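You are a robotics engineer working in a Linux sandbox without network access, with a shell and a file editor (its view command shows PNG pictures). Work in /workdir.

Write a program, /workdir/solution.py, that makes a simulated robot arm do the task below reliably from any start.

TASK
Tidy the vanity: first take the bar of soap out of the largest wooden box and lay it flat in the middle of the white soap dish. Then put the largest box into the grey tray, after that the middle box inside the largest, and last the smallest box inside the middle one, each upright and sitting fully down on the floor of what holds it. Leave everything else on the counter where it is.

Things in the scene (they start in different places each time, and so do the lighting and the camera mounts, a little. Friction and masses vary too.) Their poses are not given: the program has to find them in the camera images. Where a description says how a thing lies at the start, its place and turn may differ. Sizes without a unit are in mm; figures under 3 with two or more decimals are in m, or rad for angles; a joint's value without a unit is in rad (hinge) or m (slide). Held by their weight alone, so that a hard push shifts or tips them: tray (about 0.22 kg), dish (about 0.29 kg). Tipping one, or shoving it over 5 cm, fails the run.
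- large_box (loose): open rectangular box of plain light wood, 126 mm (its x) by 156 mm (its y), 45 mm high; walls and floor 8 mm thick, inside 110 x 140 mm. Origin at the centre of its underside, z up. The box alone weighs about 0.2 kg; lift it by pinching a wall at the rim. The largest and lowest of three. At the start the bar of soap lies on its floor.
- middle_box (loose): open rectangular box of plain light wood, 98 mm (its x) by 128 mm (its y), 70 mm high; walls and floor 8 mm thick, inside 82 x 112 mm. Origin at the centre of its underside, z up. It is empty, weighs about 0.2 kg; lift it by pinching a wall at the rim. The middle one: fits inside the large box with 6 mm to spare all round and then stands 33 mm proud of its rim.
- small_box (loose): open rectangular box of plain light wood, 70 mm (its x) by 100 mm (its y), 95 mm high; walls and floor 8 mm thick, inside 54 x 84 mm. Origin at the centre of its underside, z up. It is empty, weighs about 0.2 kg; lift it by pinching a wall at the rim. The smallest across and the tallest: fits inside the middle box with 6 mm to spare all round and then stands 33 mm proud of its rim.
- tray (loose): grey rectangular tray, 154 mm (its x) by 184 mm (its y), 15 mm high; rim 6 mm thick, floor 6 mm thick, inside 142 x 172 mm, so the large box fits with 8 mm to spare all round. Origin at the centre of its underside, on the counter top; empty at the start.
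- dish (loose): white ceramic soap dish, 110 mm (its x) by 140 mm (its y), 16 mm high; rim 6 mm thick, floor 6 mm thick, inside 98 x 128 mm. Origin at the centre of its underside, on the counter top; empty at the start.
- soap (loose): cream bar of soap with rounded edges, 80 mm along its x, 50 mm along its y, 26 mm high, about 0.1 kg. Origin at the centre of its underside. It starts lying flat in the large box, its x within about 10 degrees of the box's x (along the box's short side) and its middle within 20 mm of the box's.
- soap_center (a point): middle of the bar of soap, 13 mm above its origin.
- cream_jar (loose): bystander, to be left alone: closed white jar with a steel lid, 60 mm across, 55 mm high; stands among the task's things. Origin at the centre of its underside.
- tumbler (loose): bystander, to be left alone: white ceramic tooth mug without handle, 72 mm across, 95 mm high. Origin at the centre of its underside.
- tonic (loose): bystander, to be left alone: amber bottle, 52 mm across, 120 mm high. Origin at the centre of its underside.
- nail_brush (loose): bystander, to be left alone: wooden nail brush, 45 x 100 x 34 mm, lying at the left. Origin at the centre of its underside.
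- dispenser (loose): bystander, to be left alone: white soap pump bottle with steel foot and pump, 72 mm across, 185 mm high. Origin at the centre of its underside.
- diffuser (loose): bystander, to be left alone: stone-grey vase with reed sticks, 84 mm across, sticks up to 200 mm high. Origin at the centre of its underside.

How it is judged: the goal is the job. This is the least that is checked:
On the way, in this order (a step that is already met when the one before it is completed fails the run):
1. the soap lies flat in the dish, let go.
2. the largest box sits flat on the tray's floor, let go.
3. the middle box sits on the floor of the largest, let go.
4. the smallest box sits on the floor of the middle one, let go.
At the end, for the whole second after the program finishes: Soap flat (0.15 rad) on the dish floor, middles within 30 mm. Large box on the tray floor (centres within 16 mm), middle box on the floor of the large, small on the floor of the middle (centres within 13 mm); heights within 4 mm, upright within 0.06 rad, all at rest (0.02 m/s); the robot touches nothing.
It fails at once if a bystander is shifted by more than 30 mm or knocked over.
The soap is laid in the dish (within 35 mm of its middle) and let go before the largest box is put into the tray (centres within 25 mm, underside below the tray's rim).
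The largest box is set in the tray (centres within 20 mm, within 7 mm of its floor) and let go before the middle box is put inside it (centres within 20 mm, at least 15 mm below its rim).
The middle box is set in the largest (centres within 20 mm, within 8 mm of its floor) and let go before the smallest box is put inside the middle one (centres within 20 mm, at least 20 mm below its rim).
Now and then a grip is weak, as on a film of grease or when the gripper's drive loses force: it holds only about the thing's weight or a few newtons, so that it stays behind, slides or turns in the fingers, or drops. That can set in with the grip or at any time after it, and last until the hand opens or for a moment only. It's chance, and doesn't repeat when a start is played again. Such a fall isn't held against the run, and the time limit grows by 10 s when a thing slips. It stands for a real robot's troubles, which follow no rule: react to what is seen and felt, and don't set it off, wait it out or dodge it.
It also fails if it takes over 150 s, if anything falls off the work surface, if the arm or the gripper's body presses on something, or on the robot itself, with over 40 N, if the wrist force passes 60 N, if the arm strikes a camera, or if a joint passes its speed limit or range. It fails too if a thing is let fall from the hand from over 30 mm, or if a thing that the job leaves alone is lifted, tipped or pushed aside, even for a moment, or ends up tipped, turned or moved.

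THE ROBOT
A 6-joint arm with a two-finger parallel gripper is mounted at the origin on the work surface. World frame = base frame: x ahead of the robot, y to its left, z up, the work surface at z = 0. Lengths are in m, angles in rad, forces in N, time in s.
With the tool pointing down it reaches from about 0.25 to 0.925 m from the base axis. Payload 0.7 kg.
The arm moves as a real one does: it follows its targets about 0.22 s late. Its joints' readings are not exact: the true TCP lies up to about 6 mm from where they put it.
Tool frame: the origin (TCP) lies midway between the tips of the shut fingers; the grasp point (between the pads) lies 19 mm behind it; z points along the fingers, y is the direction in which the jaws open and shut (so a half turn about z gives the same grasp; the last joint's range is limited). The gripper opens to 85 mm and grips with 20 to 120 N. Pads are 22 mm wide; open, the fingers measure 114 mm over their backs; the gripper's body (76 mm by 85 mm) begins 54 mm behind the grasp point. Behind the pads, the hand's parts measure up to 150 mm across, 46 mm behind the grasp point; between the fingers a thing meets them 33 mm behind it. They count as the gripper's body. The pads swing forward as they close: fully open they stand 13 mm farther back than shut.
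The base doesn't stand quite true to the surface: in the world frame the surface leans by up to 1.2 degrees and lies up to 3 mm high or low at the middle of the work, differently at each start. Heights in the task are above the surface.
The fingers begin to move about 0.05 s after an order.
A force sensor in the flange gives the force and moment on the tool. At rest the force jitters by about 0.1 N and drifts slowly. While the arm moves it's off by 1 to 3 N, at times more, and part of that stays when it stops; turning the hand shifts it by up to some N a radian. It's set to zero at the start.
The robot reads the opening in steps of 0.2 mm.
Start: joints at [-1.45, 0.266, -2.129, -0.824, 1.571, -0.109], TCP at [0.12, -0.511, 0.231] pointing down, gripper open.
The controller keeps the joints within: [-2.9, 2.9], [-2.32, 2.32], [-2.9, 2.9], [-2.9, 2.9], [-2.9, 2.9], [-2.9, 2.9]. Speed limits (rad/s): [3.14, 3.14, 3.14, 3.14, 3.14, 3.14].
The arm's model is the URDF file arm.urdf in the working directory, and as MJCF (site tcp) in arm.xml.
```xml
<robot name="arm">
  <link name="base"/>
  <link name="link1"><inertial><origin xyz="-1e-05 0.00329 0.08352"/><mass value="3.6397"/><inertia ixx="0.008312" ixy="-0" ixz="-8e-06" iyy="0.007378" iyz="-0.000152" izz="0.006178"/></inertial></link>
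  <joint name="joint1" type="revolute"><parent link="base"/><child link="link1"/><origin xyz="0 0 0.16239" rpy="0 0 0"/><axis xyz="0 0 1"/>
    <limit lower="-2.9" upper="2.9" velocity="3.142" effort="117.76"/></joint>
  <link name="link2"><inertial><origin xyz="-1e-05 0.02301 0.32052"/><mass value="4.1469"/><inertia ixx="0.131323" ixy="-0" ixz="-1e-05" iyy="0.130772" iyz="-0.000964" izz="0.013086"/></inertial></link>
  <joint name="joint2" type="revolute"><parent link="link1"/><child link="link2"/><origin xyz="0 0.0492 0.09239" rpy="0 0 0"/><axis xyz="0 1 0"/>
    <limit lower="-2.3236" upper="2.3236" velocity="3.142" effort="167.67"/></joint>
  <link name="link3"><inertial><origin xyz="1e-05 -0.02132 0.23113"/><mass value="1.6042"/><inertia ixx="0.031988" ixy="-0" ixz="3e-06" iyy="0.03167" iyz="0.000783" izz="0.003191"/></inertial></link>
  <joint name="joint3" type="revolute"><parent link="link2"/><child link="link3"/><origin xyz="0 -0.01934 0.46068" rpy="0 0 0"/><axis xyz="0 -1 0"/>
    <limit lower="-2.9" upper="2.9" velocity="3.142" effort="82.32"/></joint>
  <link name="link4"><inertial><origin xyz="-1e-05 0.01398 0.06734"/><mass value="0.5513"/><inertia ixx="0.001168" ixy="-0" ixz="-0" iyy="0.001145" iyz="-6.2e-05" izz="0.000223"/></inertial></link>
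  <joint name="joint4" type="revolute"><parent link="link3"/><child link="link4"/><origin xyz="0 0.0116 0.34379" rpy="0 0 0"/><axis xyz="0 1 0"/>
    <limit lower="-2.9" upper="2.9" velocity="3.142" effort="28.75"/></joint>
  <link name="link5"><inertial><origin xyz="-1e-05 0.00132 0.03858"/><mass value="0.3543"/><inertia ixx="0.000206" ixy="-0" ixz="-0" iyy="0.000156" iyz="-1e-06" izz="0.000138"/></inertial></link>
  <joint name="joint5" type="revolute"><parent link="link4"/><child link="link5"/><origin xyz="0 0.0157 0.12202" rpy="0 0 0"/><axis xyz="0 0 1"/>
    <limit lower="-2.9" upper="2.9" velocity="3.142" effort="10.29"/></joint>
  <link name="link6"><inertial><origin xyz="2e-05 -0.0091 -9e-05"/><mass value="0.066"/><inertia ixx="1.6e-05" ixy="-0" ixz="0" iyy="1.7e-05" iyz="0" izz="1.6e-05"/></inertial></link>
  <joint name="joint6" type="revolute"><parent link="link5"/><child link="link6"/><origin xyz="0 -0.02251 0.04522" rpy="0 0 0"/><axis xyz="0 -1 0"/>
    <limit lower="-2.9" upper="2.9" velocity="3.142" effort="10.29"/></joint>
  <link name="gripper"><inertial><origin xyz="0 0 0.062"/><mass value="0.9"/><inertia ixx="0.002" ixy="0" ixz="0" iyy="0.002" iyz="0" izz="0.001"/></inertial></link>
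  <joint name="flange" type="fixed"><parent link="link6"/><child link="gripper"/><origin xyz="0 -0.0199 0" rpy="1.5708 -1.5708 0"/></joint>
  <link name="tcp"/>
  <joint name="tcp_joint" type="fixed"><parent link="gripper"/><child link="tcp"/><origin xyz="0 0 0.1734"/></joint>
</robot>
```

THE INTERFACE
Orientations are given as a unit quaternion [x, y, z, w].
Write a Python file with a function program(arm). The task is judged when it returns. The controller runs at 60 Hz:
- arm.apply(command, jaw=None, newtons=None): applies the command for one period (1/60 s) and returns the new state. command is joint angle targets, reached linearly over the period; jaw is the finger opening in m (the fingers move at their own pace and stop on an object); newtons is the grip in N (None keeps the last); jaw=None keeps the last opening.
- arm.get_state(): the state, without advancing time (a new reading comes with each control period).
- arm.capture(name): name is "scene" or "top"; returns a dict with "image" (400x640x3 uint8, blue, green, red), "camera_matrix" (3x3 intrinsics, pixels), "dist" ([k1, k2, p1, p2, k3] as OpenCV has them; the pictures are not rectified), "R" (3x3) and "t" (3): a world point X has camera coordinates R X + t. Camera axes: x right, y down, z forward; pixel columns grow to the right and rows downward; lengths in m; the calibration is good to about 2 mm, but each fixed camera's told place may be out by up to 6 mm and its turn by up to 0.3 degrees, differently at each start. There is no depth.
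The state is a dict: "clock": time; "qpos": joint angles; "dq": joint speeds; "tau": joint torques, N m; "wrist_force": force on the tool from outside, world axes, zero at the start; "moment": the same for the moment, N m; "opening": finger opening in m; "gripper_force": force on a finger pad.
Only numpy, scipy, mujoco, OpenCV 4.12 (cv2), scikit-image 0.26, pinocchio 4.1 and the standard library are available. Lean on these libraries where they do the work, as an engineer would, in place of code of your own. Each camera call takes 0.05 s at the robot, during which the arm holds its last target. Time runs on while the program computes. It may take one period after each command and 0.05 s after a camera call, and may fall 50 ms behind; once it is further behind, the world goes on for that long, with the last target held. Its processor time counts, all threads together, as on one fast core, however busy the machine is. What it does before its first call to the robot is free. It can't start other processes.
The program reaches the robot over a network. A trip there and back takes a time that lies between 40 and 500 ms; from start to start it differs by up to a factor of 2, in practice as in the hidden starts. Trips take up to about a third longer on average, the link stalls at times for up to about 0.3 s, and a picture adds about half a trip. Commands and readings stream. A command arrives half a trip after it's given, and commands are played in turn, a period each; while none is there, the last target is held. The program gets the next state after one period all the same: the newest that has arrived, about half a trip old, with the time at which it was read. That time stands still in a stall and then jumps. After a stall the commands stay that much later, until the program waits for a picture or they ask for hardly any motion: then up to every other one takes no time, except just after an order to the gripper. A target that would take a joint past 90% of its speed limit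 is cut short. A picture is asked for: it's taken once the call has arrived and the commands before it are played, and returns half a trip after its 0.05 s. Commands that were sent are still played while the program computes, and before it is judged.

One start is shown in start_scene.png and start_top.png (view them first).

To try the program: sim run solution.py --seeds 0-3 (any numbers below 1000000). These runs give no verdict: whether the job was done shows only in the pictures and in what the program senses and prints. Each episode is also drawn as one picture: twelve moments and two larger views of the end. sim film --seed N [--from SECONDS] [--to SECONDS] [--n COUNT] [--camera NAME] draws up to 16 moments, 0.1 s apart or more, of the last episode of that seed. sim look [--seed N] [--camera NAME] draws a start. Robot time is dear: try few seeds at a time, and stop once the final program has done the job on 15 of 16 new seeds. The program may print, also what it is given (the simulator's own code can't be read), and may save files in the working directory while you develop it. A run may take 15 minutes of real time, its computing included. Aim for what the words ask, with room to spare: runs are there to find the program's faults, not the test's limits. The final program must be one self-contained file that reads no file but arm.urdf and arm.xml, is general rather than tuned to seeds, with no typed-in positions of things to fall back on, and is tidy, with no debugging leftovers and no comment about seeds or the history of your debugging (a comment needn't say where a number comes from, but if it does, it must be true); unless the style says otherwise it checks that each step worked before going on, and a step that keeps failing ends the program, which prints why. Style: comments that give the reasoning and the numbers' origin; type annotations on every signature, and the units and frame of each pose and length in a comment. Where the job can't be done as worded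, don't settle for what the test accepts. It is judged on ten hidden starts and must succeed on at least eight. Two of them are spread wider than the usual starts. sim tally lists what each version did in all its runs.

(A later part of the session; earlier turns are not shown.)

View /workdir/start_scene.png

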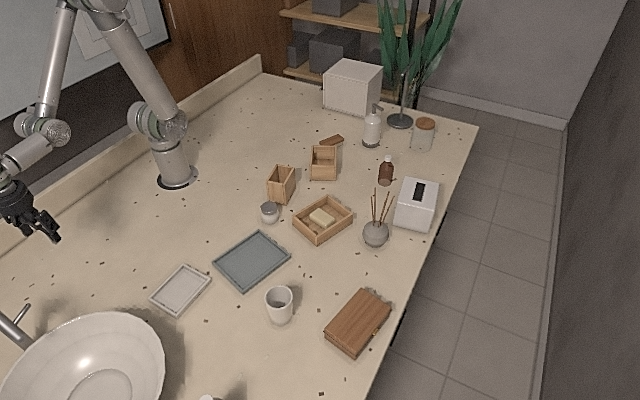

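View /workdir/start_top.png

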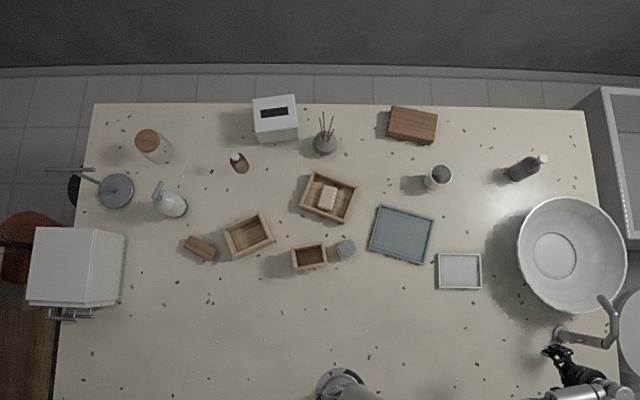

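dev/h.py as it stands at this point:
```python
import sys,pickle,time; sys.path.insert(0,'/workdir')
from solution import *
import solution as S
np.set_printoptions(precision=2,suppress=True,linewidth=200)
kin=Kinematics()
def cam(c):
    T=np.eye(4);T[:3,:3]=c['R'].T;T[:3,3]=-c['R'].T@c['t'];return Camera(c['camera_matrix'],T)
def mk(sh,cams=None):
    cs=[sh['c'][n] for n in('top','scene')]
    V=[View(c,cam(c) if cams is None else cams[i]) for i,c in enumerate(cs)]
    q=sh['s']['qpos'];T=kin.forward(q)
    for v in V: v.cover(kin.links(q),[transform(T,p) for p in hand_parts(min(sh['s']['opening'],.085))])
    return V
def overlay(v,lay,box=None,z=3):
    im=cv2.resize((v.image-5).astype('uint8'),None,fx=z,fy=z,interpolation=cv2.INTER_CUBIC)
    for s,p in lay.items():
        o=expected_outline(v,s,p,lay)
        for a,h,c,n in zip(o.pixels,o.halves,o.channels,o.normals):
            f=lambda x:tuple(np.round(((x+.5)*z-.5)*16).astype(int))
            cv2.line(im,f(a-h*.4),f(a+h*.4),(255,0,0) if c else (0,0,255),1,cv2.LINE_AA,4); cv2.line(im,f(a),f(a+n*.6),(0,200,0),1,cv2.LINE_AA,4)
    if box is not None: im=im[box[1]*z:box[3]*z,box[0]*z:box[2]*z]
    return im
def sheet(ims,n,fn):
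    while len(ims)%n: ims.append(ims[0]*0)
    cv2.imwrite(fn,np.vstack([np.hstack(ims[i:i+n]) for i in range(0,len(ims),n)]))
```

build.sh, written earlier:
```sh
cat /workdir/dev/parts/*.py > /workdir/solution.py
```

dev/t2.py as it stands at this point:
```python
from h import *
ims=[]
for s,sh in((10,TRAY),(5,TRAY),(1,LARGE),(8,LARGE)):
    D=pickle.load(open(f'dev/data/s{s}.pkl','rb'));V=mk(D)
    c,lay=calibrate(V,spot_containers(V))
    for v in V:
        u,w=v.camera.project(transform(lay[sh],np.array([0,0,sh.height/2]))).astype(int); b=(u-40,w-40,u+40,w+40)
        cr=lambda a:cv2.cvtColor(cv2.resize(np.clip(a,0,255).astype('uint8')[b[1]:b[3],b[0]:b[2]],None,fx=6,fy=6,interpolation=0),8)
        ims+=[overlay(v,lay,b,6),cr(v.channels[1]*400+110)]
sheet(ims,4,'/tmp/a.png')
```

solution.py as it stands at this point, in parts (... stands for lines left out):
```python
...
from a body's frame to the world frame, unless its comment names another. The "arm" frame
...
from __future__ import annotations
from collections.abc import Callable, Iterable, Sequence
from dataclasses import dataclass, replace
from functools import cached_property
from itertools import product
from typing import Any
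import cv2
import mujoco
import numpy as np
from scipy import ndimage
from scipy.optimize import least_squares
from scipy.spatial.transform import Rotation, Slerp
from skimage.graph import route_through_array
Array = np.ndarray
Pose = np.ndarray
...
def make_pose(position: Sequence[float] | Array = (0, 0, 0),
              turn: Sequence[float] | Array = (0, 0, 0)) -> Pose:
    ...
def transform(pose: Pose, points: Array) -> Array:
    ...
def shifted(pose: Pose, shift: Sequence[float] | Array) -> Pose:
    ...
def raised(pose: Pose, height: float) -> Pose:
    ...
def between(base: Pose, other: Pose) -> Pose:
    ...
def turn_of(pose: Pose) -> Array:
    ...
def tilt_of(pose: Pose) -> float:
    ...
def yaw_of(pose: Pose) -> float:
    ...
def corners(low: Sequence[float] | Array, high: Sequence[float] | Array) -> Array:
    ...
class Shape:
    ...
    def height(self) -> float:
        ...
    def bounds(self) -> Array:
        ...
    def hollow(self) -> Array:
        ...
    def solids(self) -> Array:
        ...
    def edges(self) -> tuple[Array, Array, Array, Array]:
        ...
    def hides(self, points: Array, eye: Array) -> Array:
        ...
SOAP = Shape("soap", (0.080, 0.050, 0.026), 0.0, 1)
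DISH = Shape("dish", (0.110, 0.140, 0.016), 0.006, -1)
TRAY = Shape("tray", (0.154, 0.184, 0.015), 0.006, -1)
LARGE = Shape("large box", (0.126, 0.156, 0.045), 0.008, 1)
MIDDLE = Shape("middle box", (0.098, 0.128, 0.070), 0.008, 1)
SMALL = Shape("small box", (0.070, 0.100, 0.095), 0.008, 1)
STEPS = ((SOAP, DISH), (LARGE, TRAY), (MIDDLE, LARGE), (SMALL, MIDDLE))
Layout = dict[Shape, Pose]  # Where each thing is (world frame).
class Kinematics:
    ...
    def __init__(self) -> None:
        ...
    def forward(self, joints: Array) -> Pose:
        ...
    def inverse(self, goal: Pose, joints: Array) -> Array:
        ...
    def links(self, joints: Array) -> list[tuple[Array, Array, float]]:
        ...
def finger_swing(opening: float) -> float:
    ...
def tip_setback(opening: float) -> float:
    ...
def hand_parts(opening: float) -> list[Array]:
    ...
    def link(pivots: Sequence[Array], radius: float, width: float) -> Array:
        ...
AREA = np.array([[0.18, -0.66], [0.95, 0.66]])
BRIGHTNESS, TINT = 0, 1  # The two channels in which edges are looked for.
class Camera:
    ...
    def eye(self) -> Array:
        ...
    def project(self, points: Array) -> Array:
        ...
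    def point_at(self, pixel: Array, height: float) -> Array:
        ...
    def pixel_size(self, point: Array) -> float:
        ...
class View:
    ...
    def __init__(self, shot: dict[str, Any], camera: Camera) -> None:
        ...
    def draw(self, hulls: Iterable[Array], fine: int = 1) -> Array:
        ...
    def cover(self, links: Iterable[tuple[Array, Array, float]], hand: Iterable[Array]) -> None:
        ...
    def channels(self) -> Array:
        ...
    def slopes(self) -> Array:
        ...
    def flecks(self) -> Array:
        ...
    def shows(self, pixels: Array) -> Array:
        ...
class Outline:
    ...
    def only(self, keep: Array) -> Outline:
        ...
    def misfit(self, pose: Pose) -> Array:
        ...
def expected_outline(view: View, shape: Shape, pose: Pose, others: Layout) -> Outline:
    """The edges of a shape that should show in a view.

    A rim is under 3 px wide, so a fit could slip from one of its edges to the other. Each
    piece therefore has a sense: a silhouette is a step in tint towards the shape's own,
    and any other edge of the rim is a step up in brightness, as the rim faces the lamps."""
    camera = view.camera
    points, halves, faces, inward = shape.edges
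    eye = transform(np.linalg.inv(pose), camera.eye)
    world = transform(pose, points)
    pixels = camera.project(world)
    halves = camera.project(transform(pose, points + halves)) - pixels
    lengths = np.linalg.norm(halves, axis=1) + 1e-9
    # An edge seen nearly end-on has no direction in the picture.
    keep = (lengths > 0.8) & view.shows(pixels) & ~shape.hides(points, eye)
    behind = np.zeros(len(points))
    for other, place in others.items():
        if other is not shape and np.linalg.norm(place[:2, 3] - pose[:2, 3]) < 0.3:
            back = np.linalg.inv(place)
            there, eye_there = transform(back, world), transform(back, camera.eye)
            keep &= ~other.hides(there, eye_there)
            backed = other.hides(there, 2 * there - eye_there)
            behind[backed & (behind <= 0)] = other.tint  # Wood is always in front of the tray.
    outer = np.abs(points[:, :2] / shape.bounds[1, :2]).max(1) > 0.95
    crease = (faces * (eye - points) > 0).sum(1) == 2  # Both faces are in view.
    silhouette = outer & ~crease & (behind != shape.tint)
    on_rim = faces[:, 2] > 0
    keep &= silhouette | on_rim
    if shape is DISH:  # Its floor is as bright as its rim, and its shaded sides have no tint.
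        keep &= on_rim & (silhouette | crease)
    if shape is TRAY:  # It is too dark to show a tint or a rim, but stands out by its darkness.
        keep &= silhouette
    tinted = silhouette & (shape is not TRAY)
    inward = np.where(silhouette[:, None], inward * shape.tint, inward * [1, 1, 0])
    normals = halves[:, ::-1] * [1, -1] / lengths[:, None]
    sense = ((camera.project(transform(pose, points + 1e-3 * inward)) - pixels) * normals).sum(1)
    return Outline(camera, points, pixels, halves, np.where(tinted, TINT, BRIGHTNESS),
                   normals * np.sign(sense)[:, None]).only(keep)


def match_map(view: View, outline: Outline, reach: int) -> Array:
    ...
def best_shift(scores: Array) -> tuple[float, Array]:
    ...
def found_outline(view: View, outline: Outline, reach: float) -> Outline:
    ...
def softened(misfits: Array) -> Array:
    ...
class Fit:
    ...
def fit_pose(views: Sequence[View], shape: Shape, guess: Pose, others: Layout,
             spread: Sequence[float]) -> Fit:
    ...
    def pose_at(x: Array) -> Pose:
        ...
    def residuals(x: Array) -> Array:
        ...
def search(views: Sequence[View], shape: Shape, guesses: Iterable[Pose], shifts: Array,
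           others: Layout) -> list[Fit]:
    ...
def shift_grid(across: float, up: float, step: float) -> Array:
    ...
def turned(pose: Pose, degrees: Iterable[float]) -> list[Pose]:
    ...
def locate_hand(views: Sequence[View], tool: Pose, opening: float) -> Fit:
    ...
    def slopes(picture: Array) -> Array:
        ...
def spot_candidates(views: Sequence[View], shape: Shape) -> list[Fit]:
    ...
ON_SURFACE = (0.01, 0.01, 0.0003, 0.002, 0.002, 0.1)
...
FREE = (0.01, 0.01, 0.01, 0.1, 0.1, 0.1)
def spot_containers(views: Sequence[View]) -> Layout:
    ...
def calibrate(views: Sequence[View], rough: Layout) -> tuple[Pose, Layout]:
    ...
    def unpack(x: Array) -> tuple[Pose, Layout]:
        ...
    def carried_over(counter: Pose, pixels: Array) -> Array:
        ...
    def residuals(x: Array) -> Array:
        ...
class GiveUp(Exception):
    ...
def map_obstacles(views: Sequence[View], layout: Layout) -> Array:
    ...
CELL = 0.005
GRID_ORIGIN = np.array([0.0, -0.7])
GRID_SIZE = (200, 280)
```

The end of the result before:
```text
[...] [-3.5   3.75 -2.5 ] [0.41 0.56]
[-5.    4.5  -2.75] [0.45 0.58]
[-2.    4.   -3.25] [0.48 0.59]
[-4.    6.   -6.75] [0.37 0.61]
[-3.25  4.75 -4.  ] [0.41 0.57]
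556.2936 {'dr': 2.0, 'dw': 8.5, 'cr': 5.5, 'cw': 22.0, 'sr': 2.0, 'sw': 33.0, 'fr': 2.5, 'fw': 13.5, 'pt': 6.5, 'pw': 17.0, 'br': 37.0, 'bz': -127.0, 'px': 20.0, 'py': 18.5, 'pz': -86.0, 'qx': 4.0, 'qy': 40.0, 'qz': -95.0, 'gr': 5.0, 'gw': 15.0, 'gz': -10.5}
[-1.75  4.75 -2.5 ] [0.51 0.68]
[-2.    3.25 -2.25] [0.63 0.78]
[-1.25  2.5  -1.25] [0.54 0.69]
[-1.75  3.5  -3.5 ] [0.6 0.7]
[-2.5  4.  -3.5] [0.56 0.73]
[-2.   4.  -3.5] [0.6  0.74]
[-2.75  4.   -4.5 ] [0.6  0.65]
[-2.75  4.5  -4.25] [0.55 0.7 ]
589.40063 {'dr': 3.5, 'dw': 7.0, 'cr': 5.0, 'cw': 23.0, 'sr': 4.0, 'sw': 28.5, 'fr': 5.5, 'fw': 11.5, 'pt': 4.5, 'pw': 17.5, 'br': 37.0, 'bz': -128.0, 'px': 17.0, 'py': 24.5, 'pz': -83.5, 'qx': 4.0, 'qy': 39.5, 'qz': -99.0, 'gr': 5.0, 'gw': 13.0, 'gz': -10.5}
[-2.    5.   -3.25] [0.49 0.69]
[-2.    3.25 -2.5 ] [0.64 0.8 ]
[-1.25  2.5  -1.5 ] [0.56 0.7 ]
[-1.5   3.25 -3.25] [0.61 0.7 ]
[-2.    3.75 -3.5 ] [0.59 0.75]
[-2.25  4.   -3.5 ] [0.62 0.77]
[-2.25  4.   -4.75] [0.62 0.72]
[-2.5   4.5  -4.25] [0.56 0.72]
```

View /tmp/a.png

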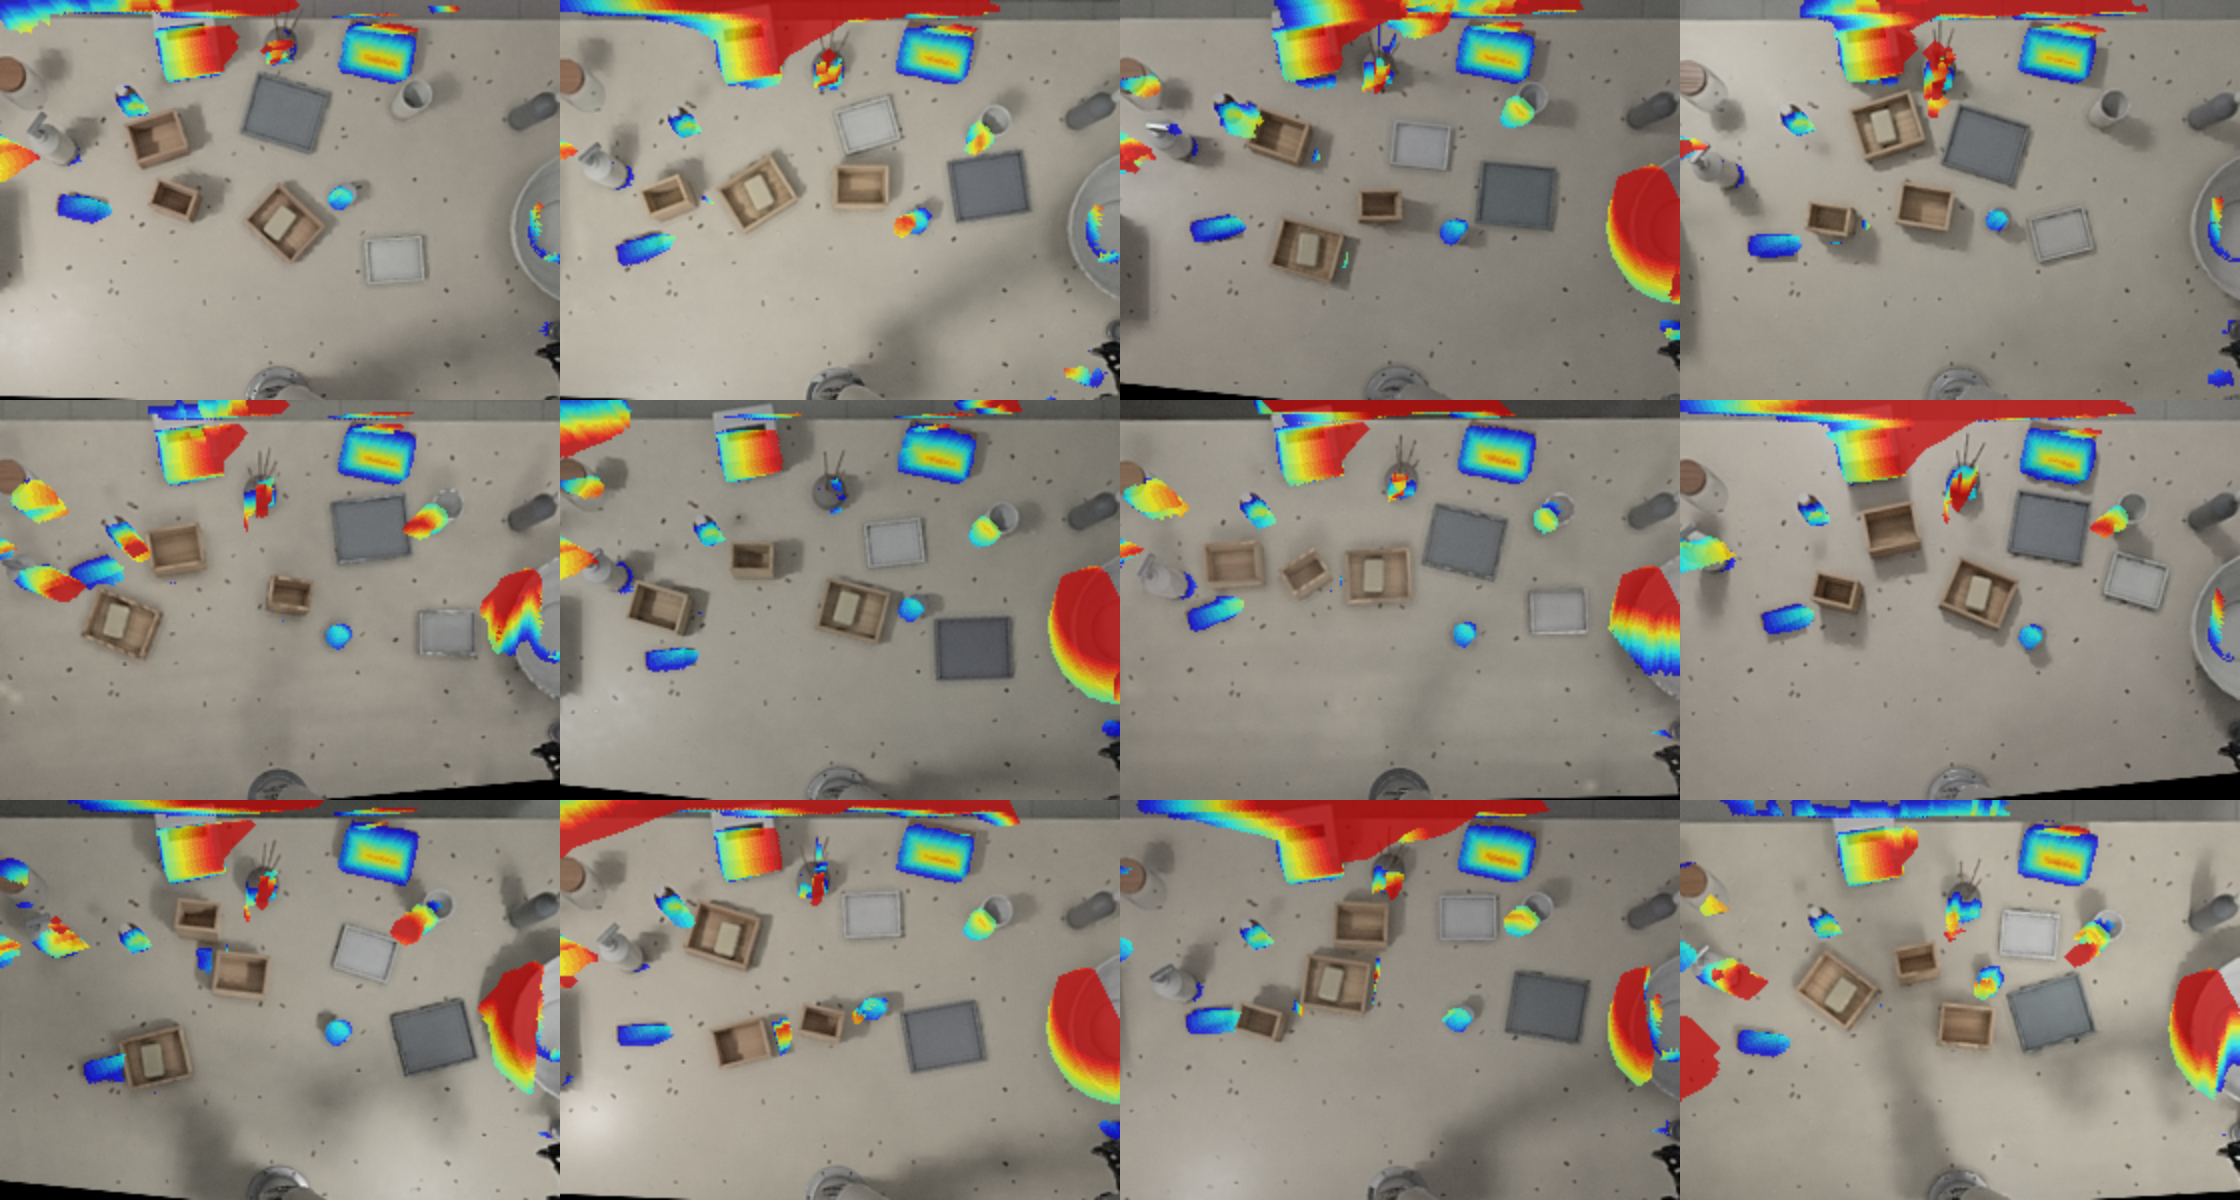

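```bash
cd /workdir; python - <<'E'
p='dev/parts/2_vision.py';s=open(p).read()
a=s.index("    if shape is DISH:  # Its floor");b=s.index("    inward = np.where(silh")
s=s[:a]+'''    if shape in (TRAY, DISH):  # Their floors are as bright as their rims.
        keep &= silhouette | crease
    if shape is DISH:  # Its shaded sides have no tint.
        keep &= on_rim
    # The tray is too dark for a tint to show, but stands out by its darkness.
    tinted = silhouette & (shape is not TRAY)
    if shape is TRAY:
        if VAR&1: keep &= silhouette | (np.abs(faces*(eye-points))[:,:2].sum(1)/np.linalg.norm(eye-points,axis=1)>.35)
        if VAR&2 and camera.pose[2,2]<-.9: tinted=silhouette
        if VAR&4 and camera.pose[2,2]<-.9: tinted=silhouette&(np.arange(len(keep))%2==0)
'''+s[b:]+"VAR=0\n"
open(p,'w').write(s)
E
cat > dev/t4.py <<'E'
from h import *
ims=[]
for s in range(12):
    D=pickle.load(open(f'dev/data/s{s}.pkl','rb'));V=mk(D);S.VAR=0
    c,lay=calibrate(V,spot_containers(V));p=lay[TRAY];G=shift_grid(.014,0,.001);n=np.linalg.norm(G,axis=1);o=''
    for S.VAR in(0,1,2,3,4,5):
        m=[search(W,TRAY,[p],G[n<3e-3],lay)[0].support-search(W,TRAY,[p],G[n>5e-3],lay)[0].support for W in (V[:1],V[1:],V)]
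        o+=f'{np.array(m)} {np.linalg.norm((fit_pose(V[:1],TRAY,p,lay,ON_SURFACE).pose-p)[:2,3])*1e3:.1f}|'
    print(o)
    if s in(0,3,5,10):
        for v in V:
            b,t=v.channels; ims.append(cv2.cvtColor(np.clip(t/np.sqrt(b)*1500+128,0,255).astype('uint8'),8))
sheet(ims,2,'/tmp/a.png')
E
sh dev/build.sh; python dev/t4.py
```

View /tmp/a.png

```text
[-0.04  0.27  0.25] 1.2|[-0.1   0.2   0.14] 5.1|[0.05 0.27 0.27] 0.6|[0.07 0.2  0.17] 0.7|[0.03 0.27 0.28] 0.9|[-0.    0.2   0.16] 2.0|
[-0.01  0.26  0.2 ] 0.1|[0.06 0.29 0.2 ] 0.2|[-0.21  0.26  0.16] 0.3|[0.   0.29 0.16] 1.2|[-0.08  0.26  0.19] 0.1|[0.04 0.29 0.19] 0.4|
[ 0.15 -0.43 -0.12] 1.7|[ 0.1  -0.42 -0.19] 2.5|[-0.05 -0.43 -0.23] 2.9|[-0.22 -0.42 -0.33] 3.7|[ 0.04 -0.43 -0.17] 2.7|[-0.06 -0.42 -0.26] 2.4|
[0.06 0.42 0.28] 0.9|[-0.08  0.42  0.19] 5.3|[0.03 0.42 0.28] 1.6|[-0.03  0.42  0.29] 3.7|[0.07 0.42 0.31] 1.2|[0.03 0.42 0.26] 5.4|
[0.08 0.13 0.22] 0.4|[-0.08 -0.08 -0.05] 1.6|[0.05 0.13 0.17] 0.7|[-0.   -0.08 -0.05] 3.9|[0.1  0.13 0.21] 0.1|[ 0.04 -0.08 -0.04] 0.6|
[ 0.08 -0.47 -0.19] 0.3|[ 0.03 -0.41 -0.23] 0.3|[-0.01 -0.47 -0.22] 4.5|[-0.13 -0.41 -0.28] 3.0|[ 0.03 -0.47 -0.21] 2.2|[-0.06 -0.41 -0.27] 0.6|
[0.03 0.38 0.25] 2.7|[0.02 0.31 0.2 ] 3.3|[-0.08  0.38  0.22] 1.2|[-0.    0.31  0.2 ] 3.4|[-0.    0.38  0.23] 1.0|[0.05 0.31 0.21] 2.0|
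[0.04 0.27 0.26] 0.2|[0.05 0.3  0.23] 1.8|[-0.09  0.27  0.24] 0.7|[-0.    0.3   0.19] 1.7|[-0.01  0.27  0.25] 0.3|[0.07 0.3  0.21] 1.0|
[0.02 0.32 0.28] 0.9|[-0.19  0.27  0.15] 6.1|[0.06 0.32 0.27] 1.0|[-0.03  0.27  0.16] 1.2|[0.11 0.32 0.3 ] 0.7|[-0.03  0.27  0.24] 0.4|
[-0.1   0.36  0.27] 1.9|[-0.1   0.36  0.27] 2.5|[0.03 0.36 0.28] 0.4|[0.06 0.36 0.3 ] 0.9|[-0.01  0.36  0.29] 1.6|[0.05 0.36 0.29] 2.0|
[-0.09  0.19  0.21] 0.7|[0.01 0.05 0.09] 1.0|[-0.18  0.19  0.17] 0.5|[-0.01  0.05  0.03] 0.7|[-0.14  0.19  0.19] 0.6|[0.   0.05 0.06] 0.6|
[0.09 0.28 0.24] 0.3|[-0.2   0.19  0.04] 5.7|[0.06 0.28 0.26] 1.0|[0.01 0.19 0.17] 3.2|[0.13 0.28 0.26] 0.6|[-0.04  0.19  0.1 ] 5.4|
```

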